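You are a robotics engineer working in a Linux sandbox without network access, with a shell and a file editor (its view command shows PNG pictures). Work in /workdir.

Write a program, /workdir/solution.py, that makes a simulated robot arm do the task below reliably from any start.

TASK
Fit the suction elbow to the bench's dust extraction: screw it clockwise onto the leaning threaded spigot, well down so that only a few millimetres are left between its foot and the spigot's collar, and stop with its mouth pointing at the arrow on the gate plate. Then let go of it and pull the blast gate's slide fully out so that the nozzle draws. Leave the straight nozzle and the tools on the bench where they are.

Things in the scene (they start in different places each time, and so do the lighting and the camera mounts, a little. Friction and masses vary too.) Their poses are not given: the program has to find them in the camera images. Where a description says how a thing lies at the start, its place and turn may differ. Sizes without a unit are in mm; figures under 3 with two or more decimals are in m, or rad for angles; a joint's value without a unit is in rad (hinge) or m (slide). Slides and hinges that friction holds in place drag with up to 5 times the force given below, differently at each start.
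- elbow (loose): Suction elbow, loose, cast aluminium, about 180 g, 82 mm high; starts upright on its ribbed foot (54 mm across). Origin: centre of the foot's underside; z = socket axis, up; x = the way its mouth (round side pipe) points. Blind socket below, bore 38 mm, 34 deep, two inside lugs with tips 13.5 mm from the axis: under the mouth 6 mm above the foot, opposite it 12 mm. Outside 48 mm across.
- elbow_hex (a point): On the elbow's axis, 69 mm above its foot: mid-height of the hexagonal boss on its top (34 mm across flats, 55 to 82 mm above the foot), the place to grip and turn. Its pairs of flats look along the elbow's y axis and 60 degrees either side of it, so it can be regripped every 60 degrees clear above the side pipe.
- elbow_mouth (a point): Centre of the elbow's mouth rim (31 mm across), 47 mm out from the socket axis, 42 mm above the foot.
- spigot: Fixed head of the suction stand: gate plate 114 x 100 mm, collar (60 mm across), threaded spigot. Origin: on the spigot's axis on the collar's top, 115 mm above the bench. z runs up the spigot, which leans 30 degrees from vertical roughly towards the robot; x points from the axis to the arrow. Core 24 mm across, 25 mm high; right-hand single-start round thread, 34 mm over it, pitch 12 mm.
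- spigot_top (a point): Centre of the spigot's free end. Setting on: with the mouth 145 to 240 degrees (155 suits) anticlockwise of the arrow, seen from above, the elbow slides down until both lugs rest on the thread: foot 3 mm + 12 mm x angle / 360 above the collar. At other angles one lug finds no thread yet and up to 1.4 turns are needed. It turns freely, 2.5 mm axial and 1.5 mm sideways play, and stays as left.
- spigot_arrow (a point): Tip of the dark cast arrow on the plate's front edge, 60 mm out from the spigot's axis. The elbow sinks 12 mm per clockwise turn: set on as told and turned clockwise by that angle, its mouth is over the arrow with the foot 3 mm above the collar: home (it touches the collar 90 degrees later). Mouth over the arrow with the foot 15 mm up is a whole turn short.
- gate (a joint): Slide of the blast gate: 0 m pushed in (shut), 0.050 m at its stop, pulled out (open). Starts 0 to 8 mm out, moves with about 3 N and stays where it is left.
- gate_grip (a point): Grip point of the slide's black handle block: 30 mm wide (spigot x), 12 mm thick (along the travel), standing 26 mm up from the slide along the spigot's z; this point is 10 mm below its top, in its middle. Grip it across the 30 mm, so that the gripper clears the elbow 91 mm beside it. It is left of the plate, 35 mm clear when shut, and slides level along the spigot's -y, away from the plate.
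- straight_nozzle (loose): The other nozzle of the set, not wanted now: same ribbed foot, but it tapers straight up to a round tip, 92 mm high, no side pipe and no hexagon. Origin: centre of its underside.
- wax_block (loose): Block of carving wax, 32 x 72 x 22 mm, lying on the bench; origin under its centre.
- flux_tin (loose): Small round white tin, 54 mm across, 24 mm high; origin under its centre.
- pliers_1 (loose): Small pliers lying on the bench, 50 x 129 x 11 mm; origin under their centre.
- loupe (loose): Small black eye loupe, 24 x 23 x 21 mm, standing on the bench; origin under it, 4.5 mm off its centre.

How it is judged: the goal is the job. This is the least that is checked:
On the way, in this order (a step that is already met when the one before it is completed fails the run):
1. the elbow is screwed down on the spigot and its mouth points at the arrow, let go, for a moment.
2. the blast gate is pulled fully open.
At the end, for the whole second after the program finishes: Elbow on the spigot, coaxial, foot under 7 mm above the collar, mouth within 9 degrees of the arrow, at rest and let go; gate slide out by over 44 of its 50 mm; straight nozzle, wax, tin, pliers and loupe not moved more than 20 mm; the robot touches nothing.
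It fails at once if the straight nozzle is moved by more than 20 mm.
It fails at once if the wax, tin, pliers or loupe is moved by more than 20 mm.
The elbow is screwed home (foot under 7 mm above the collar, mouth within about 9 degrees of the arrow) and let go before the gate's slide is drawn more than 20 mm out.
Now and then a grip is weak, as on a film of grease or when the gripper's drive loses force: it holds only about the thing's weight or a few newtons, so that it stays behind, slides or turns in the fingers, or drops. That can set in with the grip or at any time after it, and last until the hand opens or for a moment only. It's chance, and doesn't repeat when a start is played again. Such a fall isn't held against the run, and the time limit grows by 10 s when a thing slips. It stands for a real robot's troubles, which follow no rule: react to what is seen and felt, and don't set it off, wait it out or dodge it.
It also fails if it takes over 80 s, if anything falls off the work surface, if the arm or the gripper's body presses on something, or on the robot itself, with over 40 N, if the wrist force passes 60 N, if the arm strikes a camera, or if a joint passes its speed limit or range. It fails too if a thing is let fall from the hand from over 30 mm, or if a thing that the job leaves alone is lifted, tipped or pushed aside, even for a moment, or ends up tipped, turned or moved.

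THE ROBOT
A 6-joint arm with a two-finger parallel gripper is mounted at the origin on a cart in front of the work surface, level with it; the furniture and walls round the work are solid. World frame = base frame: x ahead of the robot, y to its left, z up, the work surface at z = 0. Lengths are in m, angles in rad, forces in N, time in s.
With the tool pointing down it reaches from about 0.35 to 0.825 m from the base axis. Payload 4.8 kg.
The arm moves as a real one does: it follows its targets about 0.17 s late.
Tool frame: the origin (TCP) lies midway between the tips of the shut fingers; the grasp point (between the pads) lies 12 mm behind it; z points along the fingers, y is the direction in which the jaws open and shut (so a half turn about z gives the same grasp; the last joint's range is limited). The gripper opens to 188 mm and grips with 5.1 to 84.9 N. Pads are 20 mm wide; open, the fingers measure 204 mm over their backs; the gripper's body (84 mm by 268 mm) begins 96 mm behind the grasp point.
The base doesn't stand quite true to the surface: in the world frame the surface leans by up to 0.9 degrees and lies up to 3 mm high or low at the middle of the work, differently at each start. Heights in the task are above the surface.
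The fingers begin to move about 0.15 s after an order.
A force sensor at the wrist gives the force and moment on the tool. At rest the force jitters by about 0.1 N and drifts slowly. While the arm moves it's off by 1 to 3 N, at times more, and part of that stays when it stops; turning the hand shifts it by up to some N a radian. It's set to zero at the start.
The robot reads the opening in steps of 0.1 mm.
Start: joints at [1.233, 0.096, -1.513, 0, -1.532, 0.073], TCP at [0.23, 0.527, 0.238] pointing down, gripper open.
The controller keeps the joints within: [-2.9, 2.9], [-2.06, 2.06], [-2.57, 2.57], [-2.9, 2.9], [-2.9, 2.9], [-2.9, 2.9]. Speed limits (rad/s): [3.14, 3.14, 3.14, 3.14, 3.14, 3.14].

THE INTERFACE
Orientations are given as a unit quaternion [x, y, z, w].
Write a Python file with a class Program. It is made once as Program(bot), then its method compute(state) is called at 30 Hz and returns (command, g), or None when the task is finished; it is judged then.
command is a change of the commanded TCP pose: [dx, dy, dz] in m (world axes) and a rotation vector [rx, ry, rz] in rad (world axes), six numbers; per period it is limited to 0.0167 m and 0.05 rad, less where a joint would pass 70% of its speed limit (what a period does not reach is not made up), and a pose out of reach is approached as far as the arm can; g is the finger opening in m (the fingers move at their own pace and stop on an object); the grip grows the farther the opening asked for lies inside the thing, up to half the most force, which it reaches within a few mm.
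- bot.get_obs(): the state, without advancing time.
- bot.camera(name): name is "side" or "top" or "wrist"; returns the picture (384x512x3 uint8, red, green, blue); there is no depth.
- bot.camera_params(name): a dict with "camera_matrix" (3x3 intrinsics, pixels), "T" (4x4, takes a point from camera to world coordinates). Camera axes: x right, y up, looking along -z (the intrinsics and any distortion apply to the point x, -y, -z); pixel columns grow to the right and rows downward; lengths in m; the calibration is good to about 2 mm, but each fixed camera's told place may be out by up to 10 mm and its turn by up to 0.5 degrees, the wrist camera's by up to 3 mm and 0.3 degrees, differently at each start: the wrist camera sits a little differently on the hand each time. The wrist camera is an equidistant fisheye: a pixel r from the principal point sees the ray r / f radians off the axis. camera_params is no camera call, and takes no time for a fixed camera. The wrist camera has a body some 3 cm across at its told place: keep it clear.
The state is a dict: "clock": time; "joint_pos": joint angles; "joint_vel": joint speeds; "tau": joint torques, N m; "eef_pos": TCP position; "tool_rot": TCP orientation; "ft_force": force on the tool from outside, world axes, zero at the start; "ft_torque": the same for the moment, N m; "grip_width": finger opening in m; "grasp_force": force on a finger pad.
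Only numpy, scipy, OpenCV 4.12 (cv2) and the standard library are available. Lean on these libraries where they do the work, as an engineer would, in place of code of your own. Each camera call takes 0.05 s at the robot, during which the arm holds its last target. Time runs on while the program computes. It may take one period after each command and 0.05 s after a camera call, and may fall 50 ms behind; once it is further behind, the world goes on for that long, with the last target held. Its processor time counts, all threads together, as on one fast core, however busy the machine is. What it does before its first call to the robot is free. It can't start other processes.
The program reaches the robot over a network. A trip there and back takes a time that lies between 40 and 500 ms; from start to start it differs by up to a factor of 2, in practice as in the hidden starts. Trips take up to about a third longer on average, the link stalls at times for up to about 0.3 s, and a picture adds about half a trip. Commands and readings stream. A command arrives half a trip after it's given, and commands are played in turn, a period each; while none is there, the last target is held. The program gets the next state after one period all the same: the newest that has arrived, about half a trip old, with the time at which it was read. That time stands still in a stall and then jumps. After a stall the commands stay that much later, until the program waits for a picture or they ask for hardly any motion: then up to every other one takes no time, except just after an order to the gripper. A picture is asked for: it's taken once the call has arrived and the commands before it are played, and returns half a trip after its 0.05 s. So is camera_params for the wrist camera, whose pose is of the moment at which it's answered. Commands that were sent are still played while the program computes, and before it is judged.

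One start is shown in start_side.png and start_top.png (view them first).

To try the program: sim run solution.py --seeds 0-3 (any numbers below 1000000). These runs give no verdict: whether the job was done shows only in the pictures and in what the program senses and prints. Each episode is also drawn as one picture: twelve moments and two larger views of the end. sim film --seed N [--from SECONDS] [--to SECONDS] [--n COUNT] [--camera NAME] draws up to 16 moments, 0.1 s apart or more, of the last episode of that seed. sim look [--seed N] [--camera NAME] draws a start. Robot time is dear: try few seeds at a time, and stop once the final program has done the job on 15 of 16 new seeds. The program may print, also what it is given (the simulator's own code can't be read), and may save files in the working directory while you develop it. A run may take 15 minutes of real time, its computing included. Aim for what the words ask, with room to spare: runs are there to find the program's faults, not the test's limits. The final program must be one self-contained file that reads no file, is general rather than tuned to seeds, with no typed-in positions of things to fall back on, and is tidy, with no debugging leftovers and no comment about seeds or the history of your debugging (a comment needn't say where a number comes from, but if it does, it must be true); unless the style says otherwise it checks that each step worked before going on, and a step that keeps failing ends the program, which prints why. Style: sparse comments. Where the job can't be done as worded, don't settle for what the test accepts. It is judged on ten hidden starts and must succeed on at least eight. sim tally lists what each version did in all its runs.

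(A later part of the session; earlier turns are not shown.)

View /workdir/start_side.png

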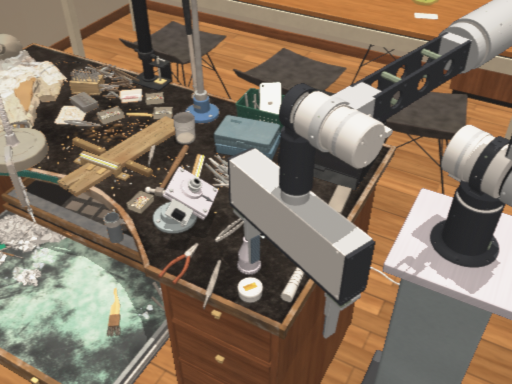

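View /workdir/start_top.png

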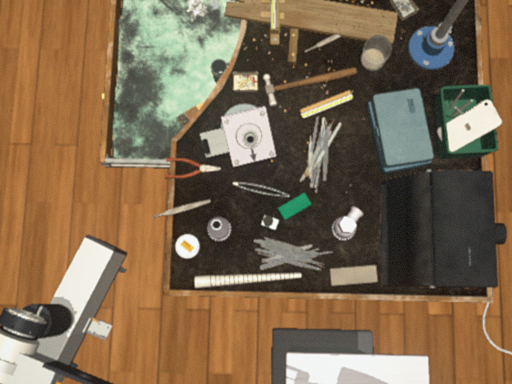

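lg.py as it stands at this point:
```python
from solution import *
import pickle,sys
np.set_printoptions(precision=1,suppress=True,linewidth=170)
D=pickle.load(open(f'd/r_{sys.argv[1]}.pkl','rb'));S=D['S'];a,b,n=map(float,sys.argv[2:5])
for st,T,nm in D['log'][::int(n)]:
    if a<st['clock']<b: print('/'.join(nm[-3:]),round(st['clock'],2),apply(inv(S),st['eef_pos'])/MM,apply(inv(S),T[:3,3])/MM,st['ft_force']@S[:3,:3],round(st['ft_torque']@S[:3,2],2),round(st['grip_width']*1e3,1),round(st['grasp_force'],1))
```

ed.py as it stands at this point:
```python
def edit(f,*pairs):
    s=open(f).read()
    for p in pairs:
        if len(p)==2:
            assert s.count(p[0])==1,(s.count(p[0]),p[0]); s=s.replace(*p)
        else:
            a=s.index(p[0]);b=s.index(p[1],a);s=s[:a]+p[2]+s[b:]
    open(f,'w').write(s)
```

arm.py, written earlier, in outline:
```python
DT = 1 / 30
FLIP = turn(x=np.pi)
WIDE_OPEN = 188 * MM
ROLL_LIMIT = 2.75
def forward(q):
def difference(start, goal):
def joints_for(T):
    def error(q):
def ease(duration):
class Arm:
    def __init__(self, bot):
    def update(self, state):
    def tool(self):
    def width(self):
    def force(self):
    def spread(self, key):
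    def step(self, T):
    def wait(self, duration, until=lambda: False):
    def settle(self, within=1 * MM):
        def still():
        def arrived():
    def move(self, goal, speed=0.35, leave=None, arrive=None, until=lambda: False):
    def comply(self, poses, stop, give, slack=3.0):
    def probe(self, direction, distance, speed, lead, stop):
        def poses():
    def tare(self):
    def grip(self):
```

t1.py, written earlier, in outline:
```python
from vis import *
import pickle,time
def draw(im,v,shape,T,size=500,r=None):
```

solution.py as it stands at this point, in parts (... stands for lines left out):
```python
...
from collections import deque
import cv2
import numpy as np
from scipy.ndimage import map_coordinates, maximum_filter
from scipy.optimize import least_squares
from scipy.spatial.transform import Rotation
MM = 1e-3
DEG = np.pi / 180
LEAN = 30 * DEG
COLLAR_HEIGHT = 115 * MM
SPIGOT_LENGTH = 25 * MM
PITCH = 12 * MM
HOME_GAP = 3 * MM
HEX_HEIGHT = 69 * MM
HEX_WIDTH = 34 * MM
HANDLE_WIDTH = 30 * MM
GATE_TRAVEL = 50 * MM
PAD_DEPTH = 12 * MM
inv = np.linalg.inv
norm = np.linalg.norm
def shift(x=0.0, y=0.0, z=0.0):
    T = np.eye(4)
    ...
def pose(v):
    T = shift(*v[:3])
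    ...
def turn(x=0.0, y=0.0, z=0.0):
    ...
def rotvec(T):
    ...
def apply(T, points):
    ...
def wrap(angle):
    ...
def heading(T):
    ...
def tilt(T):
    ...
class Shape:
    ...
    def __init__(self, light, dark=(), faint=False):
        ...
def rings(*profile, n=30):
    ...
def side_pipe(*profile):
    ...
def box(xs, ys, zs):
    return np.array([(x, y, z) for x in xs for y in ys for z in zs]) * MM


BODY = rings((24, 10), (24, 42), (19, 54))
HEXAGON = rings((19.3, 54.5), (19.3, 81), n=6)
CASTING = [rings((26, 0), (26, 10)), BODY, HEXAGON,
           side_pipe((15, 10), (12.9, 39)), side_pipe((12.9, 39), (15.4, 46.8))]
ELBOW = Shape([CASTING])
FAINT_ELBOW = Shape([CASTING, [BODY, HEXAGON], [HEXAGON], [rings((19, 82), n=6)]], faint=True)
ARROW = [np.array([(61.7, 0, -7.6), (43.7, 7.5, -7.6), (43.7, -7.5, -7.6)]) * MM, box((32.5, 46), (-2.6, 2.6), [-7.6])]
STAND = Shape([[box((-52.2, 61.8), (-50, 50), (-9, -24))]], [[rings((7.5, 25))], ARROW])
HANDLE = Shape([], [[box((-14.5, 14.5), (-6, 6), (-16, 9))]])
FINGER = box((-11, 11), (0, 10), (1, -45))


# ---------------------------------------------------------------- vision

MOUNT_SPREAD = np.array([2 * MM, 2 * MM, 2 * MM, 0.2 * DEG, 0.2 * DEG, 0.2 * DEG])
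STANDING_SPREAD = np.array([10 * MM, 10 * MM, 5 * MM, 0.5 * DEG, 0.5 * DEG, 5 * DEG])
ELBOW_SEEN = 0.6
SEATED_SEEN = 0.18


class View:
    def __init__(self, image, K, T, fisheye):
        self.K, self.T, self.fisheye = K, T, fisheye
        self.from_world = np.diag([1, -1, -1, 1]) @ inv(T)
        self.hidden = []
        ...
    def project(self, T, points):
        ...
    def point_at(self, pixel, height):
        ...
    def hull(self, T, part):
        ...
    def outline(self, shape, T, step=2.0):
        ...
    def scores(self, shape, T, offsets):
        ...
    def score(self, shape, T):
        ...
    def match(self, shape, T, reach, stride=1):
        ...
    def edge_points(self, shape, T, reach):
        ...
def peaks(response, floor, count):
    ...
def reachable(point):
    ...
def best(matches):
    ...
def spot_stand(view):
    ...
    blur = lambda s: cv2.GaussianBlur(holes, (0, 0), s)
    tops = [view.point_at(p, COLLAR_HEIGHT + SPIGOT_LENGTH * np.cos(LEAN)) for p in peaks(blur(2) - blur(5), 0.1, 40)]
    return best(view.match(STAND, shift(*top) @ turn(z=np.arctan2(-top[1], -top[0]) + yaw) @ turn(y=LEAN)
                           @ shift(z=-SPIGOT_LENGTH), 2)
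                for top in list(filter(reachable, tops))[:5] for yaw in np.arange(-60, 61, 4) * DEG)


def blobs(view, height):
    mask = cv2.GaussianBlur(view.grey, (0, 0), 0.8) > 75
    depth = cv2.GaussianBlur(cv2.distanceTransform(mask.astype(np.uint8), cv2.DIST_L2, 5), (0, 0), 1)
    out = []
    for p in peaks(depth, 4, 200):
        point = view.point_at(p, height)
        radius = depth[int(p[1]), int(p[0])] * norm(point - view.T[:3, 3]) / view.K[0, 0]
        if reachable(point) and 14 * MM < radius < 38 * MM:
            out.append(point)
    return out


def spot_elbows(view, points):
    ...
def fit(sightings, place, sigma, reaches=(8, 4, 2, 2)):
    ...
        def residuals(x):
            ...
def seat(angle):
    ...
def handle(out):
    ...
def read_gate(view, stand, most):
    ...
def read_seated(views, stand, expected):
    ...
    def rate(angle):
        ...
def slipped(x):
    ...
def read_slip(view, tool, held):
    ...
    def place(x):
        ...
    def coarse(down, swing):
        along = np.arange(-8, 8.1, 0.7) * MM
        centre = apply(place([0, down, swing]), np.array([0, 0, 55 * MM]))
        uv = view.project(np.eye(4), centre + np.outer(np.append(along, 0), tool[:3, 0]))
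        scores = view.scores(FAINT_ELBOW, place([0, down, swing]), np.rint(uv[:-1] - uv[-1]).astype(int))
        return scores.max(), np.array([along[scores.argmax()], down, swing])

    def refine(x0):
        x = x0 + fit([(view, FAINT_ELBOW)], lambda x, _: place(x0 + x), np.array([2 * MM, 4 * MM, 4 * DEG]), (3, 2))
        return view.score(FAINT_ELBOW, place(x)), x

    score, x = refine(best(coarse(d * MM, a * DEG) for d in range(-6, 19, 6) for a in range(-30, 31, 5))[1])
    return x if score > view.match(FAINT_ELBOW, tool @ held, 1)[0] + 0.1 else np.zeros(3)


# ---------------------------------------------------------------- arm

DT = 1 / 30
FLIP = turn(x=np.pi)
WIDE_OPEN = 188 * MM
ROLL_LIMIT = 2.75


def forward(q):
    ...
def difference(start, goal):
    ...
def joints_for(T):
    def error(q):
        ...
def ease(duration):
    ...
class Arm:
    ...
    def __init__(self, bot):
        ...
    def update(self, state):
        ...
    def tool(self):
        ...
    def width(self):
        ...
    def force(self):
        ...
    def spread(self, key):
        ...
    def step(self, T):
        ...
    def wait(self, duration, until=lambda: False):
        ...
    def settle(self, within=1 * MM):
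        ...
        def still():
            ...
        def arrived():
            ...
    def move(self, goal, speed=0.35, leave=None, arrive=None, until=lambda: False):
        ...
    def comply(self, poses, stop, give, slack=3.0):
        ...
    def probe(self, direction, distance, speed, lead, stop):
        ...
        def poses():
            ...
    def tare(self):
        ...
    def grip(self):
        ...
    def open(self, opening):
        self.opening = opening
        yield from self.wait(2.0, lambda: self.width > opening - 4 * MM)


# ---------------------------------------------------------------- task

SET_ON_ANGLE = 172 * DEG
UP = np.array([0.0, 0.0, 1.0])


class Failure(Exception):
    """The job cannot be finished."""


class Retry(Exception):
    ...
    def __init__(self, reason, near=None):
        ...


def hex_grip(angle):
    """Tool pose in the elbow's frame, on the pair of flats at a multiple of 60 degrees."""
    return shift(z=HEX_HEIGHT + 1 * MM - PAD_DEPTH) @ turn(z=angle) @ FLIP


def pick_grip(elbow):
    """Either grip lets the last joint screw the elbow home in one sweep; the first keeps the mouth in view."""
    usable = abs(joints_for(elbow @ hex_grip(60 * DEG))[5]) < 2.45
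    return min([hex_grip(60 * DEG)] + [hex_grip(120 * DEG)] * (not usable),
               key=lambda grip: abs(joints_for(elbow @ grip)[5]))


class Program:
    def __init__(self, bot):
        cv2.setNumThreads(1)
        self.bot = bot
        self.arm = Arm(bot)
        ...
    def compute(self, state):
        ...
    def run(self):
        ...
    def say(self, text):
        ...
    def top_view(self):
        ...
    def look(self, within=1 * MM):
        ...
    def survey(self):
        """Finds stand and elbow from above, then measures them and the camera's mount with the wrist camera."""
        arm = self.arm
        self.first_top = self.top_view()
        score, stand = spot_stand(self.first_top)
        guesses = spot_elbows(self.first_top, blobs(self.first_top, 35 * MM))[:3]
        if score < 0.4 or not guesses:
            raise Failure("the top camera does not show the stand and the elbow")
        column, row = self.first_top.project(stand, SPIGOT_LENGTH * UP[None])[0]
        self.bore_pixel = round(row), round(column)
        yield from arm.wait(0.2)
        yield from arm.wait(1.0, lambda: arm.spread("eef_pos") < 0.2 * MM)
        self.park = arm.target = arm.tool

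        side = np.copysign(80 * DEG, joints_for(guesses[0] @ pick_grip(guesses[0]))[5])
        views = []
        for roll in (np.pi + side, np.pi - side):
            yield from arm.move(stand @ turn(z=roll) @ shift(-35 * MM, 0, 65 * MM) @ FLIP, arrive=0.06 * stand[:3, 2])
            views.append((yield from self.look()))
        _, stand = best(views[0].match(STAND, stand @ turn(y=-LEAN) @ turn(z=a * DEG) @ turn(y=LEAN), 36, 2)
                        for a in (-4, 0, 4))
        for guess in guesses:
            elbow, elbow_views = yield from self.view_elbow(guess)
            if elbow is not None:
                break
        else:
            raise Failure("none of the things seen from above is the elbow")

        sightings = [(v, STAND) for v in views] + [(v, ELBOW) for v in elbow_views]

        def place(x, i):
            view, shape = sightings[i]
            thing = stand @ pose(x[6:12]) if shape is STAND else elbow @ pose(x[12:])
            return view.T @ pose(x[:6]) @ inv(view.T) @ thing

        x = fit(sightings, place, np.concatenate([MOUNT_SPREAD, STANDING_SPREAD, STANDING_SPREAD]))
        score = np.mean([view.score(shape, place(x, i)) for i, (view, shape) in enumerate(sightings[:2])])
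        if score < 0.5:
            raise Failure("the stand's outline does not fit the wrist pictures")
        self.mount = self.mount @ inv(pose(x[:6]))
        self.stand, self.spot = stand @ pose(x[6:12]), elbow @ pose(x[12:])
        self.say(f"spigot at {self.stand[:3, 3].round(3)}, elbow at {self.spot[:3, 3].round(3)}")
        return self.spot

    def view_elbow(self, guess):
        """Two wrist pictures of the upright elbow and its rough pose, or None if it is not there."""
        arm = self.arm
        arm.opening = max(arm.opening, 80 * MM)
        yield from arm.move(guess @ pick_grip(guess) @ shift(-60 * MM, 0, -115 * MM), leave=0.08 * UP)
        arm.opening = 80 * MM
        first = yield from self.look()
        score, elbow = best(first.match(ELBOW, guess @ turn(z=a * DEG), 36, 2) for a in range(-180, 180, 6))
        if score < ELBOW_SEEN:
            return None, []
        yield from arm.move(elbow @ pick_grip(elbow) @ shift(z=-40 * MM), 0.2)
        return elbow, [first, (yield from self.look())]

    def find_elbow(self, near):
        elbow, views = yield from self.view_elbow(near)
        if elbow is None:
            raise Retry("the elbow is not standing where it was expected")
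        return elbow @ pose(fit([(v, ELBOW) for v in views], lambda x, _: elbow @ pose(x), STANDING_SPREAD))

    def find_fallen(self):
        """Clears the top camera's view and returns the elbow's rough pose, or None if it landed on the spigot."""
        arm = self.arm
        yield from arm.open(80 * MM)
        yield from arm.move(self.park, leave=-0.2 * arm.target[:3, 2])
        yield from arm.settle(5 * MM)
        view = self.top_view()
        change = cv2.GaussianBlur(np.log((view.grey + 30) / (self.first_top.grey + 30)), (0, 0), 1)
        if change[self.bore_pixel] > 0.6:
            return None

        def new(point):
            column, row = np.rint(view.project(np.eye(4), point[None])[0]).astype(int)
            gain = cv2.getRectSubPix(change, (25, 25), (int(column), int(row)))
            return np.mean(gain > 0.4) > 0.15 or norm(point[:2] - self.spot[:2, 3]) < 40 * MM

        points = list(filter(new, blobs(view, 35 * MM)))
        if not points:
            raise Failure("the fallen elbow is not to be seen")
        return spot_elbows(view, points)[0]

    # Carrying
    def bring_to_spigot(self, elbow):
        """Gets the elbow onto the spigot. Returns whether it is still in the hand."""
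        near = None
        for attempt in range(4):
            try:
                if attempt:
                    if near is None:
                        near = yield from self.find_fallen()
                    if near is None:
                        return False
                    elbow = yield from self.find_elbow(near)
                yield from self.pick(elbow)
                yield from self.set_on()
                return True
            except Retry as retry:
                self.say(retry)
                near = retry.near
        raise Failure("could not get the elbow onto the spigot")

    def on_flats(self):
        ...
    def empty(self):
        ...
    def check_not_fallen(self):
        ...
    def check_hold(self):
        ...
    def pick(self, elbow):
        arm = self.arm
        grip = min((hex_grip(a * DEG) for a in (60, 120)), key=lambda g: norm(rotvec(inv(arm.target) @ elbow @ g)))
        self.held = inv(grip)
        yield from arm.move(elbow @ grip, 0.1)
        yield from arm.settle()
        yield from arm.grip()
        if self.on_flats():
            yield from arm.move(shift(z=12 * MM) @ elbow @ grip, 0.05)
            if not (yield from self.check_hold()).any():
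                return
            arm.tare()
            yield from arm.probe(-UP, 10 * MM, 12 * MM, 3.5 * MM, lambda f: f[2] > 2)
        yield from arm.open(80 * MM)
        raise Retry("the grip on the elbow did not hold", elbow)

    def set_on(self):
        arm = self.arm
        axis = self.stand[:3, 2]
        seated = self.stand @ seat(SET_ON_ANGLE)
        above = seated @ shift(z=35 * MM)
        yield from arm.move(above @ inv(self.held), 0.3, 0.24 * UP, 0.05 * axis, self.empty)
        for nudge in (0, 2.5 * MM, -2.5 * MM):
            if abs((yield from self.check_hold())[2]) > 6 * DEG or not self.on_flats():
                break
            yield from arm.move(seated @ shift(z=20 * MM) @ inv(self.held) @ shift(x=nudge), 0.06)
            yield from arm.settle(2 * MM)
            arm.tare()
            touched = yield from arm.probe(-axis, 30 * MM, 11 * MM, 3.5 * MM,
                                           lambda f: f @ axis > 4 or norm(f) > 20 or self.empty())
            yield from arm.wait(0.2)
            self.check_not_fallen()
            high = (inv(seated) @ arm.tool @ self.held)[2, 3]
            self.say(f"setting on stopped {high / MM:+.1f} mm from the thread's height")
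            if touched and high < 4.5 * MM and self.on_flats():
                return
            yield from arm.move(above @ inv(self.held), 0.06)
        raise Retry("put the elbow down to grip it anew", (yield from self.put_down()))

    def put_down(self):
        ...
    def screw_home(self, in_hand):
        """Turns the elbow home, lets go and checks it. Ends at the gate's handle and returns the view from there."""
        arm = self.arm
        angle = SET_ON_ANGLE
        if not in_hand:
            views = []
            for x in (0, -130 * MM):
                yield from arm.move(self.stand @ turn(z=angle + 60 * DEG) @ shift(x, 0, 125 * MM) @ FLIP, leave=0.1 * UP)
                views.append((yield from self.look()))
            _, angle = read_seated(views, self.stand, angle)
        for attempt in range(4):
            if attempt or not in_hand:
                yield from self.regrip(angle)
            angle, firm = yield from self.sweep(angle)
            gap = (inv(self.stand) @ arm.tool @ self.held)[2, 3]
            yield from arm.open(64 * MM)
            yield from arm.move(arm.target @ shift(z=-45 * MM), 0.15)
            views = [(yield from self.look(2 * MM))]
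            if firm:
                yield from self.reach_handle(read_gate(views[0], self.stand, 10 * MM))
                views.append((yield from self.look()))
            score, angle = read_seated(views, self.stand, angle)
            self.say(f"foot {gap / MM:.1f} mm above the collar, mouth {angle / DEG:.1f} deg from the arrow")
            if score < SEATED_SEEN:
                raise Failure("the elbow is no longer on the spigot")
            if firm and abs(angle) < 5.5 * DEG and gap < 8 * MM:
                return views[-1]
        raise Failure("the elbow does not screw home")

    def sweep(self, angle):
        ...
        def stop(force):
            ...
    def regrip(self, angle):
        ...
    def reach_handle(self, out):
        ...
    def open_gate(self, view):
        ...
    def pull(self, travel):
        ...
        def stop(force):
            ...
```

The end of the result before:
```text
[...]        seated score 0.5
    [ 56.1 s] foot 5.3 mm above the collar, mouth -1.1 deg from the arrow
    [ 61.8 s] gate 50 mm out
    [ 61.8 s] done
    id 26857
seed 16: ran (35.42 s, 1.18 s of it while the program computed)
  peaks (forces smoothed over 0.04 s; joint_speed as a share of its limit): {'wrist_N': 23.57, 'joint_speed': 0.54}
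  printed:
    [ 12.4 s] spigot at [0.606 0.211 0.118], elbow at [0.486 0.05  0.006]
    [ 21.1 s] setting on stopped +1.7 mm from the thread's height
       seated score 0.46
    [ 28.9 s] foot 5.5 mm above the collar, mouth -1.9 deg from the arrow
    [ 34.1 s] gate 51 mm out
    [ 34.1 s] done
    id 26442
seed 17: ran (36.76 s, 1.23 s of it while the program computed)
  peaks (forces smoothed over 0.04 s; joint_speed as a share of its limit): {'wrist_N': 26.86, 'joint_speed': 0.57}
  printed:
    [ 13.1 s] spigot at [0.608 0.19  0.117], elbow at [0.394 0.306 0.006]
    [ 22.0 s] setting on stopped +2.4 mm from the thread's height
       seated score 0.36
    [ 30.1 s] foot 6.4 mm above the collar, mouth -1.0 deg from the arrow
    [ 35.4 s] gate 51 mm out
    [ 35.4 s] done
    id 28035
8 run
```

```bash
cd /workdir; python3 lg.py 26857 14.5 22 8 | cut -c1-150; python3 lg.py 29412 15.5 18 8; cat > t6.py <<'E'
import solution as so
from solution import *
import pickle,glob
np.set_printoptions(precision=2,suppress=True,linewidth=170)
H={29412:None,25722:2.4,25504:1.9,30259:1.5,25610:1.4,26442:1.7,28035:2.4,28791:.9,26857:None}
ep=View.edge_points
for bloom in (0,.15,.3):
  def e2(s,sh,T,r):
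      p,uv,n=ep(s,sh,T,r);return p,uv-n*bloom*(not sh.faint),n
  View.edge_points=e2
  for k,h in H.items():
    D=pickle.load(open(f'd/r_{k}.pkl','rb'));S,E=D['S'],D['E'];V=[View(v['im'],v['K'],v['T'],v['fish']) for v in D['views']]
    for v,d in zip(V[1:],D['views'][1:]): v.hidden=[v.hull(d['tool']@turn(z=a)@shift(y=d['w']/2),FINGER) for a in (0,np.pi)]
    sg=[(v,STAND) for v in V[1:3]]+[(v,ELBOW) for v in V[3:5]]
    def place(x,i):
        v,sh=sg[i];return v.T@pose(x[:6])@inv(v.T)@(S@pose(x[6:12]) if sh is STAND else E@pose(x[12:]))
    x=fit(sg,place,np.concatenate([MOUNT_SPREAD,STANDING_SPREAD,STANDING_SPREAD]))
    sl=[]
    for v,d in list(zip(V,D['views']))[5:6]:
        f=lambda x,_:d['tool']@slipped(x)@d['held']
        sl.append(fit([(v,ELBOW)],f,np.array([.05*MM,5*MM,2*DEG]),(5,3,2))/[MM,MM,DEG])
    M=Shape([[side_pipe((13.5,30),(12.9,39)),CASTING[-1]]])
    print(bloom,k,h and round(h-x[14]/MM*-1-x[8]/MM,1),x[:3]/MM,x[6:9]/MM,x[12:15]/MM,round(tilt(S@pose(x[6:12]))/DEG,1),sl,round(V[3].score(M,place(x,2)),2))
E
OMP_NUM_THREADS=1 python3 t6.py
```

```text
pick/grip/wait 14.72 [ 151.8 -128.1   24.2] [ 152.  -128.1   24.1] [ 0.9  0.2 -0.6] 0.01 80.0 0.0
pick/grip/wait 14.99 [ 151.9 -128.1   24.1] [ 152.  -128.1   24.1] [ 0.9  0.2 -0.7] 0.01 49.9 0.0
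bring_to_spigot/pick/move 15.26 [ 151.9 -128.1   24.1] [ 151.7 -128.1   24.5] [ 0.9  0.2 -0.6] -0.01 33.8 42.4
bring_to_spigot/pick/move 15.53 [ 151.9 -128.1   24.1] [ 146.9 -128.1   32.8] [ 0.9  0.3 -0.6] 0.02 33.8 42.4
look/settle/wait 15.79 [ 153.4 -125.9   30.1] [ 146.  -128.1   34.5] [ 2.2  0.  -1.7] 0.02 33.8 42.4
look/settle/wait 16.06 [ 146.1 -128.4   33.3] [ 146.  -128.1   34.5] [ 1.9  0.2 -1.8] -0.0 33.8 42.4
bring_to_spigot/set_on/move 16.63 [ 146.  -128.2   34.5] [ 141.4 -128.1   42.2] [ 2.1  0.1 -2.2] 0.01 33.8 42.4
bring_to_spigot/set_on/move 16.9 [ 137.4 -129.3   44.1] [ 114.6 -125.3   85.2] [ 2.6  0.1 -3.2] 0.02 33.7 42.4
bring_to_spigot/set_on/move 17.17 [ 113.9 -125.4   85.9] [  77.  -111.4  134.6] [ 1.9 -1.6 -2.3] -0.01 33.7 42.4
bring_to_spigot/set_on/move 17.43 [  77.3 -112.9  135.1] [ 35.7 -75.5 164.4] [ 3.3 -1.1 -2.1] 0.01 33.7 42.4
bring_to_spigot/set_on/move 17.7 [ 38.3 -79.1 165.6] [  7.3 -24.2 145.3] [ 1.2 -1.  -1. ] 0.02 33.7 42.4
bring_to_spigot/set_on/move 17.97 [  9.6 -30.  149.4] [  0.1  -0.5 107.5] [ 0.1 -0.2  1. ] 0.03 33.7 42.4
look/settle/wait 18.23 [  1.5  -0.3 114.2] [  0.    0.  101.7] [ 2.1  0.7 -4.1] 0.0 33.7 42.4
look/settle/wait 18.5 [ -1.4   1.1 105.9] [  0.    0.  101.7] [ 1.3 -0.  -2.3] -0.0 33.7 42.5
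look/settle/wait 18.77 [ -0.5   0.8 102.9] [  0.    0.  101.7] [ 1.8  0.2 -2.3] 0.02 33.7 42.5
bring_to_spigot/set_on/move 19.32 [ -0.1   0.7 101.7] [ 0.   0.  96.8] [ 1.8  0.  -2. ] 0.02 33.7 42.5
bring_to_spigot/set_on/move 19.59 [-0.1 -0.4 96.7] [ 0.   0.  86.9] [ 2.  -0.2 -2.2] 0.01 33.7 42.5
set_on/settle/wait 19.86 [ 0.4 -1.4 87.7] [ 0.   0.  86.7] [ 1.8 -0.3 -2.4] 0.02 33.7 42.5
set_on/probe/comply 20.12 [ 0.  -0.4 86.8] [ 0.   0.  84.9] [ 1.5 -0.  -2.3] 0.02 33.7 42.5
set_on/probe/comply 20.39 [-0.1 -0.1 85.1] [ 0.  0. 82.] [ 1.5 -0.1 -2.5] 0.02 33.7 42.4
set_on/probe/comply 20.66 [ 0.1  0.1 82. ] [ 0.  0. 79.] [ 1.8  0.5 -1.7] 0.0 33.7 42.5
set_on/probe/comply 20.93 [ 0.1 -0.  79.1] [ 0.   0.  76.1] [ 1.7  0.4 -1.9] 0.01 33.7 42.5
set_on/probe/comply 21.19 [-0.   0.  76.2] [ 0.   0.  73.2] [ 1.7  0.4 -2. ] 0.02 33.7 42.4
set_on/probe/comply 21.46 [-0.  -0.  73.3] [ 0.   0.  70.2] [ 1.4  0.3 -2.2] 0.0 33.7 42.5
bring_to_spigot/set_on/wait 21.73 [-0.4 -0.4 72.5] [ 0.   0.  72.8] [ 4.5  1.7 18.3] -0.04 33.7 42.5
bring_to_spigot/set_on/move 21.99 [-0.4 -0.4 72.5] [ 0.   0.  74.3] [ 4.6  1.7 18.3] -0.03 33.7 42.5
pick/grip/wait 15.68 [ 191.1 -143.6   46.3] [ 191.3 -143.5   46.2] [ 0.1  0.3 -0.1] -0.0 80.0 0.0
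pick/grip/wait 15.94 [ 191.2 -143.5   46.3] [ 191.3 -143.5   46.2] [ 0.2  0.3 -0.1] -0.01 73.3 0.0
pick/grip/wait 16.21 [ 191.3 -143.5   46.2] [ 191.3 -143.5   46.2] [0.2 0.3 0.1] 0.01 33.8 42.4
bring_to_spigot/pick/move 16.48 [ 191.2 -143.5   46.2] [ 189.1 -143.5   50.2] [-0.2  0.4  0. ] 0.06 34.0 8.9
bring_to_spigot/pick/move 16.74 [ 191.5 -143.3   46.4] [ 185.4 -143.6   56.7] [-1.1 -0.1 -0.3] 0.03 34.0 8.9
look/settle/wait 17.01 [ 188.7 -142.9   54.5] [ 185.4 -143.6   56.7] [ 0.5 -0.  -0.6] -0.02 33.9 8.9
pick/probe/comply 17.62 [ 185.8 -143.5   56.8] [ 185.8 -143.6   56. ] [ 1.   0.2 -0.8] -0.02 33.9 8.9
pick/probe/comply 17.88 [ 185.8 -143.5   56.8] [ 187.1 -143.5   53.8] [ 1.   0.1 -0.7] -0.01 33.9 8.9
0 29412 None [-1.82 -1.13 -0.14] [-0.   -0.02  0.52] [-0.1   0.08  0.46] 29.4 [array([-0.03,  8.18, -1.19])] 0.6
0 25722 2.3 [ 0.28 -1.93 -0.57] [ 0.01 -0.   -0.25] [-0.03  0.04 -0.3 ] 30.3 [array([-0.03,  1.63, -0.12])] 0.61
0 25504 1.8 [-0.35  0.91  0.63] [-0.   0.   1.2] [0.   0.12 1.06] 30.4 [array([0.02, 0.46, 0.09])] 0.62
0 30259 1.5 [ 0.45 -0.34  0.02] [-0.01  0.    0.42] [-0.1   0.01  0.45] 29.5 [array([0.03, 0.66, 0.07])] 0.59
0 25610 1.3 [ 0.19 -1.73 -0.35] [-0.   -0.    0.28] [ 0.03 -0.01  0.23] 29.9 [array([ 0.04,  0.18, -0.08])] 0.58
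0 26442 1.8 [-1.01 -2.42 -0.19] [0.   0.   1.12] [-0.07 -0.13  1.19] 29.7 [array([ 0.02,  0.26, -0.45])] 0.56
0 28035 2.4 [-1.05  1.26  0.66] [-0.   0.   1.1] [-0.16  0.05  1.11] 30.4 [array([ 0.  ,  0.57, -0.31])] 0.61
0 28791 0.9 [ 0.34 -0.2   0.28] [ 0.   -0.03  1.1 ] [-0.17 -0.01  1.13] 29.4 [array([ 0.03,  0.36, -0.01])] 0.63
0 26857 None [-2.86 -0.07  0.15] [0.   0.   0.44] [-0.01 -0.03  0.53] 30.1 [array([ 0.03,  0.61, -0.11])] 0.59
0.15 29412 None [-1.51 -1.58 -0.39] [0.01 0.01 0.03] [-0.01 -0.07 -0.05] 29.4 [array([-0.03,  8.39, -1.38])] 0.61
0.15 25722 2.2 [ 0.52 -2.23 -0.84] [-0.02 -0.02 -0.76] [ 0.   -0.08 -0.96] 30.3 [array([-0.03,  1.85, -0.36])] 0.61
0.15 25504 1.8 [-0.18  0.56  0.38] [0.   0.03 0.72] [-0.01 -0.04  0.59] 30.4 [array([ 0.01,  0.69, -0.12])] 0.62
0.15 30259 1.5 [ 0.53 -0.49 -0.19] [-0.02  0.02 -0.12] [-0.09 -0.09 -0.1 ] 29.3 [array([ 0.03,  0.9 , -0.15])] 0.59
0.15 25610 1.5 [ 0.   -1.86 -0.56] [-0.01 -0.01 -0.33] [ 0.04 -0.08 -0.27] 29.8 [array([ 0.04,  0.41, -0.21])] 0.58
0.15 26442 1.7 [-0.77 -2.91 -0.47] [-0.04  0.02  0.62] [-0.06 -0.22  0.66] 29.6 [array([ 0.01,  0.5 , -0.62])] 0.57
0.15 28035 2.2 [-1.02  0.82  0.37] [0.01 0.01 0.63] [-0.02 -0.02  0.44] 30.4 [array([-0.  ,  0.82, -0.53])] 0.62
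0.15 28791 0.9 [ 0.48 -0.52  0.05] [-0.01 -0.02  0.6 ] [-0.11 -0.07  0.63] 29.4 [array([ 0.03,  0.6 , -0.21])] 0.62
0.15 26857 None [-2.77 -0.6  -0.14] [-0.02  0.02 -0.06] [-0.07 -0.16 -0.01] 30.0 [array([ 0.03,  0.9 , -0.31])] 0.59
0.3 29412 None [-1.34 -2.09 -0.68] [ 0.07  0.05 -0.47] [ 0.   -0.19 -0.62] 29.6 [array([-0.03,  8.6 , -1.59])] 0.6
0.3 25722 2.0 [ 0.82 -2.7  -1.15] [-0.04 -0.08 -1.26] [ 0.03 -0.3  -1.62] 30.2 [array([-0.04,  2.12, -0.54])] 0.61
0.3 25504 1.8 [0.03 0.24 0.13] [-0.02  0.05  0.22] [ 0.05 -0.16  0.1 ] 30.3 [array([ 0.01,  0.92, -0.37])] 0.62
0.3 30259 1.5 [ 0.63 -0.77 -0.43] [-0.06  0.06 -0.68] [-0.07 -0.18 -0.66] 29.2 [array([ 0.02,  1.15, -0.4 ])] 0.59
0.3 25610 1.5 [-0.19 -2.07 -0.79] [-0.   -0.04 -0.91] [ 0.03 -0.15 -0.79] 29.7 [array([ 0.04,  0.64, -0.44])] 0.58
0.3 26442 1.8 [-0.6  -3.44 -0.76] [-0.08  0.03  0.06] [-0.06 -0.23  0.2 ] 29.5 [array([ 0.01,  0.72, -0.85])] 0.56
0.3 28035 2.2 [-1.    0.26  0.06] [0.05 0.03 0.12] [ 0.04 -0.19 -0.03] 30.5 [array([-0.01,  1.07, -0.78])] 0.62
0.3 28791 1.1 [ 0.57 -0.83 -0.18] [-0.01  0.01  0.06] [-0.05 -0.15  0.25] 29.4 [array([ 0.03,  0.82, -0.42])] 0.63
0.3 26857 None [-2.68 -1.11 -0.44] [-0.05  0.02 -0.58] [-0.06 -0.33 -0.61] 29.9 [array([ 0.03,  1.15, -0.52])] 0.59
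```

```bash
cd /workdir; cat > t7.py <<'E'
from solution import *
import pickle,glob
np.set_printoptions(precision=2,suppress=True,linewidth=170)
for k in (29412,25722,25504,30259,25610,26442,28035,28791,26857,27394,26702):
    D=pickle.load(open(f'd/r_{k}.pkl','rb'))
    for i,d in enumerate(D['views']):
        if abs(d['w']-.034)>.002: continue
        v=View(d['im'],d['K'],d['T'],True);v.hidden=[v.hull(d['tool']@turn(z=a)@shift(y=d['w']/2),FINGER) for a in (0,np.pi)]
        P=lambda z,y=0,x=0:d['tool']@shift(x,y,z)@d['held']
        s,z=best((v.score(FAINT_ELBOW,P(z)),z) for z in np.arange(-4,20)*MM)
        x=fit([(v,FAINT_ELBOW)],lambda x,_:P(z+x[0],x[1]),np.array([3*MM,.5*MM]),(3,2))
        print(k,i,'%.2f %.2f %.2f'%(v.score(FAINT_ELBOW,P(0)),v.match(FAINT_ELBOW,P(0),1)[0],s),z/MM,(x+[z,0])/MM,read_slip(v,d['tool'],d['held'])/[MM,MM,DEG])
E
OMP_NUM_THREADS=1 python3 t7.py
```

```text
29412 5 0.27 0.29 0.66 9.0 [ 8.18 -0.36] [-1.91 11.98 -0.4 ]
29412 8 0.71 0.71 0.71 -1.0 [ 0.38 -0.17] [0. 0. 0.]
29412 9 0.61 0.61 0.62 2.0 [ 0.49 -0.2 ] [0. 0. 0.]
25722 5 0.71 0.71 0.73 1.0 [ 1.52 -0.34] [0. 0. 0.]
25722 6 0.50 0.53 0.55 2.0 [ 2.15 -0.23] [0. 0. 0.]
25504 5 0.71 0.71 0.73 -1.0 [ 0.58 -0.05] [0. 0. 0.]
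25504 6 0.52 0.52 0.53 -1.0 [0.15 0.28] [0. 0. 0.]
30259 5 0.68 0.68 0.68 1.0 [0.9  0.15] [0. 0. 0.]
30259 6 0.61 0.61 0.61 2.0 [0.95 0.09] [0. 0. 0.]
25610 5 0.68 0.70 0.69 -1.0 [0.46 0.31] [0. 0. 0.]
25610 6 0.36 0.38 0.43 2.0 [0.32 0.44] [0. 0. 0.]
26442 5 0.70 0.70 0.70 -1.0 [0.43 0.07] [0. 0. 0.]
26442 6 0.52 0.52 0.54 1.0 [0.11 0.12] [0. 0. 0.]
28035 5 0.72 0.72 0.72 0.0 [ 0.71 -0.12] [0. 0. 0.]
28035 6 0.39 0.39 0.47 2.0 [-0.94 -0.48] [0. 0. 0.]
28791 5 0.71 0.71 0.71 0.0 [0.57 0.06] [0. 0. 0.]
28791 6 0.67 0.67 0.67 1.0 [0.66 0.01] [0. 0. 0.]
26857 5 0.60 0.64 0.64 -2.0 [0.65 0.16] [0. 0. 0.]
26857 6 0.34 0.54 0.61 5.0 [5.29 0.08] [0. 0. 0.]
26857 7 0.35 0.54 0.61 4.0 [5.27 0.08] [0. 0. 0.]
26857 8 0.34 0.52 0.61 4.0 [5.26 0.08] [0. 0. 0.]
26857 9 0.43 0.62 0.72 4.0 [5.38 0.11] [ 0.09  5.16 -0.12]
26857 12 0.60 0.61 0.64 3.0 [1.12 0.1 ] [0. 0. 0.]
26857 13 0.63 0.63 0.67 1.0 [0.99 0.09] [0. 0. 0.]
27394 5 0.71 0.71 0.72 1.0 [1.66 0.15] [0. 0. 0.]
27394 10 0.70 0.70 0.70 0.0 [0.62 0.18] [0. 0. 0.]
27394 11 0.64 0.64 0.64 1.0 [0.52 0.16] [0. 0. 0.]
26702 5 0.70 0.70 0.70 0.0 [ 0.95 -0.09] [0. 0. 0.]
26702 6 0.63 0.63 0.65 1.0 [ 0.91 -0.23] [0. 0. 0.]
```

```bash
cd /workdir; python3 - <<'E'
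from ed import edit
edit('solution.py',
('    def refine(x0):','\n\n# ---------------------------------------------------------------- arm','''    def refine(x0, spread):
        x = fit([(view, FAINT_ELBOW)], lambda x, _: shift(*x[3] * tool[:3, 1]) @ place(x0 + x[:3]),
                np.array([*spread, 0.5 * MM]), (3, 2))
        return view.match(FAINT_ELBOW, place(x0 + x[:3]), 1)[0], x0 + x[:3]

    slides = [np.array([0, d * MM, 0]) for d in range(-4, 23)]
    slide_score, slide = refine(max(slides, key=lambda x: view.score(FAINT_ELBOW, place(x))), (0, 3 * MM, 0))
    _, start = best(coarse(d * MM, a * DEG) for d in range(-6, 19, 6) for a in range(-30, 31, 5))
    free_score, free = refine(start, (2 * MM, 4 * MM, 4 * DEG))
    if free_score > slide_score + 0.1:
        return free
    return slide if abs(slide[1]) > 2.5 * MM else np.zeros(3)
'''),
('''            if not (yield from self.check_hold()).any():
                return
''','''            slip = yield from self.check_hold()
            if not slip.any() and arm.state["grasp_force"] > FIRM_GRIP:
                return
'''),
('SET_ON_ANGLE = 172 * DEG\n','SET_ON_ANGLE = 172 * DEG\nFIRM_GRIP = 30.0\n'),
('''            high = (inv(seated)''','''            yield from arm.move(above @ inv(self.held), 0.06)''','''            if height() > 4.5 * MM:
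                yield from self.check_hold()
            self.say(f"setting on stopped {height() / MM:+.1f} mm from the thread's height")
            if touched and height() < 4.5 * MM and self.on_flats():
                return
'''),
('''        yield from arm.move(above @ inv(self.held), 0.3,''','''
        def height():
            return (inv(seated) @ arm.tool @ self.held)[2, 3]

        yield from arm.move(above @ inv(self.held), 0.25,'''),
('gap < 8 * MM','gap < HOME_GAP + PITCH / 2'),
('ELBOW = Shape([CASTING])\n','ELBOW = Shape([CASTING])\nMOUTH = Shape([[side_pipe((13.5, 30), (12.9, 39)), CASTING[-1]]])\n'),
('        if score < ELBOW_SEEN:','        if score < ELBOW_SEEN or first.match(MOUTH, elbow, 2)[0] < MOUTH_SEEN:'),
('ELBOW_SEEN = 0.6\n','ELBOW_SEEN = 0.6\nMOUTH_SEEN = 0.35\n'),
('''        guesses = spot_elbows(self.first_top, blobs(self.first_top, 35 * MM))[:3]
        if score < 0.4 or not guesses:''','''        _, guess = spot_elbow(self.first_top, blobs(self.first_top))
        if score < 0.4 or guess is None:'''),
('guesses[0] @ pick_grip(guesses[0])','guess @ pick_grip(guess)'),
('        for guess in guesses:','        sightings = ','''        elbow, elbow_views = yield from self.view_elbow(guess)
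        if elbow is None:
            raise Failure("the wrist camera does not confirm the elbow")

'''),
('def blobs(','def fit(','''def blobs(view):
    """Places of the bright patches that are about as thick as the elbow."""
    mask = cv2.GaussianBlur(view.grey, (0, 0), 0.8) > 70
    depth = cv2.GaussianBlur(cv2.distanceTransform(mask.astype(np.uint8), cv2.DIST_L2, 5), (0, 0), 1)
    for pixel in peaks(depth, 4, 200):
        point = view.point_at(pixel, 35 * MM)
        radius = depth[int(pixel[1]), int(pixel[0])] * norm(point - view.T[:3, 3]) / view.K[0, 0]
        if reachable(point) and 14 * MM < radius < 38 * MM:
            yield point


def spot_elbow(view, points):
    return best(view.match(ELBOW, shift(x, y) @ turn(z=yaw), 7)
                for x, y, _ in points for yaw in np.arange(0, 360, 12) * DEG)


'''),
('blobs(view, 35 * MM)','blobs(view)'),
('return spot_elbows(view, points)[0]','return spot_elbow(view, points)[1]'),
('''    def find_elbow(self, near):
        elbow, views = yield from self.view_elbow(near)
        if elbow is None:
            raise Retry("the elbow is not standing where it was expected")
''','''    def find_elbow(self, near):
        """Measures the elbow again after it left the hand. Returns None if it landed on the spigot."""
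        elbow = None
        if near is not None:
            elbow, views = yield from self.view_elbow(near)
        if elbow is None:
            near = yield from self.find_fallen()
            if near is None:
                return None
            elbow, views = yield from self.view_elbow(near)
        if elbow is None:
            raise Failure("the fallen elbow is not standing upright")
'''),
('''                    if near is None:
                        near = yield from self.find_fallen()
                    if near is None:
                        return False
                    elbow = yield from self.find_elbow(near)
''','''                    elbow = yield from self.find_elbow(near)
                if elbow is None:
                    return False
'''),
('def pick_grip','class Program','''def pick_grip(elbow):
    """Either grip lets the last joint screw the elbow home in one sweep; the first keeps the mouth in view."""
    first, second = (abs(joints_for(elbow @ grip)[5]) for grip in PICK_GRIPS)
    return PICK_GRIPS[0 if first < max(2.45, second) else 1]


'''),
('def pick_grip','PICK_GRIPS = [hex_grip(60 * DEG), hex_grip(120 * DEG)]\n\n\ndef pick_grip'),
('min((hex_grip(a * DEG) for a in (60, 120)), key','min(PICK_GRIPS, key'),
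)
E
cat > hook2.py <<'E'
HK={}
def once(k,cond,n):
    if cond or k in HK: HK[k]=HK.get(k,0)+1
    return 0<HK.get(k,0)<=n
def hook(s,r,names):
    i=int(REC['views'][0]['T'][0,3]*1e5)
    if i==27394:
        if 'sweep' in names: HK['s']=HK.get('s',0)+1
        if 'pull' in names: HK['p']=HK.get('p',0)+1
        if once('a',HK.get('s',0)>40,18): return r[0],.042
        if once('b',HK.get('p',0)>35,25): return r[0],.0315
    if i==26702:
        if once('a','set_on' in names and 'probe' in names and (inv(s.stand)@s.arm.tool)[2,3]<.079,7): return r[0],.0345
    return r
_so=Program.set_on
def so2(s):
    yield from _so(s)
    if int(REC['views'][0]['T'][0,3]*1e5)==28791: raise Retry('injected: left on the spigot')
so2.__code__=so2.__code__.replace(co_name='x');Program.set_on=so2
E
cat solution.py dbg.py hook2.py > dev_inject.py; sim run dev_inject.py --seeds 2,5,6
```

```text
seed 2: ran (28.29 s, 1.18 s of it while the program computed)
  peaks (forces smoothed over 0.04 s; joint_speed as a share of its limit): {'wrist_N': 19.69, 'joint_speed': 0.5}
  printed:
    [ 13.8 s] spigot at [0.601 0.272 0.116], elbow at [ 0.445  0.    -0.   ]
    [ 22.9 s] setting on stopped +2.1 mm from the thread's height
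    [ 24.5 s] the elbow turned in the fingers or jammed
       seated score 0.14
    [ 26.9 s] foot 9.5 mm above the collar, mouth 87.7 deg from the arrow
    [ 26.9 s] giving up: the elbow is no longer on the spigot
    id 27394
seed 5: ran (48.63 s, 1.9 s of it while the program computed)
  peaks (forces smoothed over 0.04 s; joint_speed as a share of its limit): {'wrist_N': 27.57, 'joint_speed': 0.5}
  printed:
    [ 13.9 s] spigot at [0.618 0.233 0.114], elbow at [0.395 0.34  0.003]
    [ 23.2 s] setting on stopped +6.3 mm from the thread's height
    [ 27.9 s] setting on stopped +6.5 mm from the thread's height
    [ 29.5 s] the elbow slid 6 mm and swung 1 deg in the fingers
    [ 33.0 s] setting on stopped +0.4 mm from the thread's height
       seated score 0.3
    [ 41.0 s] foot 3.7 mm above the collar, mouth -2.0 deg from the arrow
    [ 47.2 s] gate 52 mm out
    [ 47.2 s] done
    id 26702
seed 6: ran (40.47 s, 1.23 s of it while the program computed)
  peaks (forces smoothed over 0.04 s; joint_speed as a share of its limit): {'wrist_N': 25.84, 'joint_speed': 0.55}
  printed:
    [ 13.3 s] spigot at [0.601 0.233 0.118], elbow at [0.405 0.315 0.007]
    [ 22.7 s] setting on stopped +1.0 mm from the thread's height
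    [ 22.7 s] injected: left on the spigot
       seated score 0.08
    [ 37.1 s] the elbow turned in the fingers or jammed
       seated score 0.13
    [ 39.0 s] foot 10.8 mm above the collar, mouth 125.2 deg from the arrow
    [ 39.0 s] giving up: the elbow is no longer on the spigot
    id 28791
seed 2 drawn, picture: /workdir/pics/film_24_2.png
seed 5 drawn, picture: /workdir/pics/film_24_5.png
seed 6 drawn, picture: /workdir/pics/film_24_6.png
3 run
```

```bash
cd /workdir; cp d/r_27394.pkl keep/i2.pkl; cp d/r_28791.pkl keep/i6.pkl;  cp d/r_26702.pkl keep/i5.pkl; cat > t8.py <<'E'
from t1 import draw
from solution import *
import pickle
np.set_printoptions(precision=2,suppress=True,linewidth=200)
I=[]
for f,ix,a in (('i2',[-1],88),('i6',[-3,-2,-1],172),('i5',[7],172)):
    D=pickle.load(open(f'keep/{f}.pkl','rb'));S=D['S']
    for i in ix:
        d=D['views'][i];v=View(d['im'],d['K'],d['T'],True);v.hidden=[v.hull(d['tool']@turn(z=b)@shift(y=d['w']/2),FINGER) for b in (0,np.pi)]
        I.append(draw(d['im'],v,FAINT_ELBOW,S@seat(a*DEG),600,70));print(np.array([v.match(FAINT_ELBOW,S@seat(b*DEG),5)[0] for b in range(0,240,10)]))
I.append(I[0]*0);cv2.imwrite('m.png',np.vstack([np.hstack(I[:3]),np.hstack(I[3:])]))
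E
python3 t8.py; python3 lg.py 28791 34 37.6 5
```

View /workdir/m.png

```text
[0.15 0.18 0.16 0.17 0.14 0.12 0.11 0.16 0.15 0.15 0.14 0.13 0.11 0.11 0.12 0.11 0.12 0.1  0.07 0.1  0.12 0.11 0.12 0.11]
[0.13 0.13 0.13 0.16 0.15 0.15 0.16 0.13 0.09 0.13 0.14 0.13 0.14 0.14 0.13 0.15 0.14 0.13 0.13 0.12 0.11 0.1  0.1  0.09]
[0.02 0.04 0.09 0.09 0.06 0.05 0.03 0.05 0.09 0.12 0.08 0.04 0.06 0.07 0.09 0.07 0.06 0.05 0.02 0.04 0.1  0.09 0.05 0.05]
[0.11 0.15 0.11 0.15 0.17 0.16 0.11 0.15 0.14 0.15 0.17 0.13 0.12 0.16 0.16 0.18 0.19 0.14 0.12 0.12 0.15 0.16 0.13 0.09]
[0.27 0.24 0.2  0.22 0.29 0.37 0.31 0.28 0.23 0.23 0.33 0.44 0.37 0.3  0.23 0.28 0.39 0.51 0.41 0.28 0.25 0.26 0.33 0.41]
regrip/probe/comply 34.01 [-0.1  0.1 87.1] [ 0.  -0.  82.2] [-0.3 -0.3  0.7] 0.03 80.0 0.0
regrip/probe/comply 34.17 [-0.   0.1 84.7] [ 0.   0.  79.8] [-0.1  0.2  0.2] 0.01 80.0 0.0
regrip/probe/comply 34.34 [-0.   0.2 82.2] [ 0.  -0.  77.3] [-0.3  0.   0. ] 0.02 80.0 0.0
regrip/probe/comply 34.51 [ 0.   0.2 79.7] [ 0.   0.  74.8] [-0.  -0.1 -0.1] 0.03 80.0 0.0
regrip/probe/comply 34.67 [ 0.   0.2 77.2] [ 0.  -0.  72.3] [-0.3 -0.5 -0.1] 0.01 80.0 0.0
regrip/probe/comply 34.84 [-0.   0.3 74.8] [ 0.  -0.  69.9] [ 0.1 -0.4 -0. ] -0.02 80.0 0.0
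regrip/probe/comply 35.01 [ 0.   0.3 72.3] [ 0.  -0.  67.4] [ 0.1 -0.2  0.6] -0.01 80.0 0.0
regrip/probe/comply 35.17 [-0.   0.3 69.8] [ 0.  -0.  64.9] [-0.3 -0.3  0.2] -0.0 80.0 0.0
screw_home/regrip/probe 35.34 [ 0.   0.3 67.3] [ 0.  -0.  68.3] [-0.  -0.3  0.2] -0.01 80.0 0.0
regrip/settle/wait 35.51 [-0.3  0.4 65.2] [ 0.  -0.  68.3] [-1.   0.1  0.4] 0.01 80.0 0.4
regrip/settle/wait 35.67 [-0.   0.3 65.4] [ 0.  -0.  68.3] [-0.6  0.4  0.5] 0.01 80.0 0.5
regrip/settle/wait 35.84 [ 0.6 -0.1 66.6] [ 0.  -0.  68.3] [-0.  -0.1  0.2] 0.01 80.0 0.0
regrip/settle/wait 36.01 [ 0.3 -0.1 67.6] [ 0.  -0.  68.3] [-0.1 -0.4 -0. ] 0.01 80.0 0.0
regrip/grip/wait 36.17 [ 0.1 -0.1 68. ] [ 0.  -0.  68.3] [-0.1 -0.5  0.1] 0.01 80.0 0.0
regrip/grip/wait 36.34 [ 0.1 -0.1 68.2] [ 0.  -0.  68.3] [ 0.  -0.3 -0.1] 0.02 80.0 0.0
regrip/grip/wait 36.51 [ 0.1 -0.1 68.2] [ 0.  -0.  68.3] [-0.  -0.4  0.1] 0.02 74.8 0.0
regrip/grip/wait 36.67 [ 0.1 -0.1 68.3] [ 0.  -0.  68.3] [ 0.1 -0.3  0.1] 0.01 38.0 0.0
regrip/grip/wait 36.84 [-0.4 -0.2 68.5] [ 0.  -0.  68.3] [-1.4 -1.   1.5] -0.01 3.5 3.1
regrip/grip/wait 37.01 [-0.8 -0.2 68.8] [ 0.  -0.  68.3] [-2.6 -1.2  1.5] 0.01 0.4 2.8
screw_home/open/wait 37.17 [-0.8 -0.2 68.8] [ 0.  -0.  68.3] [-2.5 -1.2  1.3] 0.02 0.4 2.8
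screw_home/open/wait 37.34 [-0.8 -0.2 68.8] [ 0.  -0.  68.3] [-2.5 -1.1  1.1] 0.01 0.4 2.8
screw_home/open/wait 37.51 [ 0.4 -0.2 68.6] [ 0.  -0.  68.3] [-0.3 -0.1  0.8] 0.01 26.7 0.0
```

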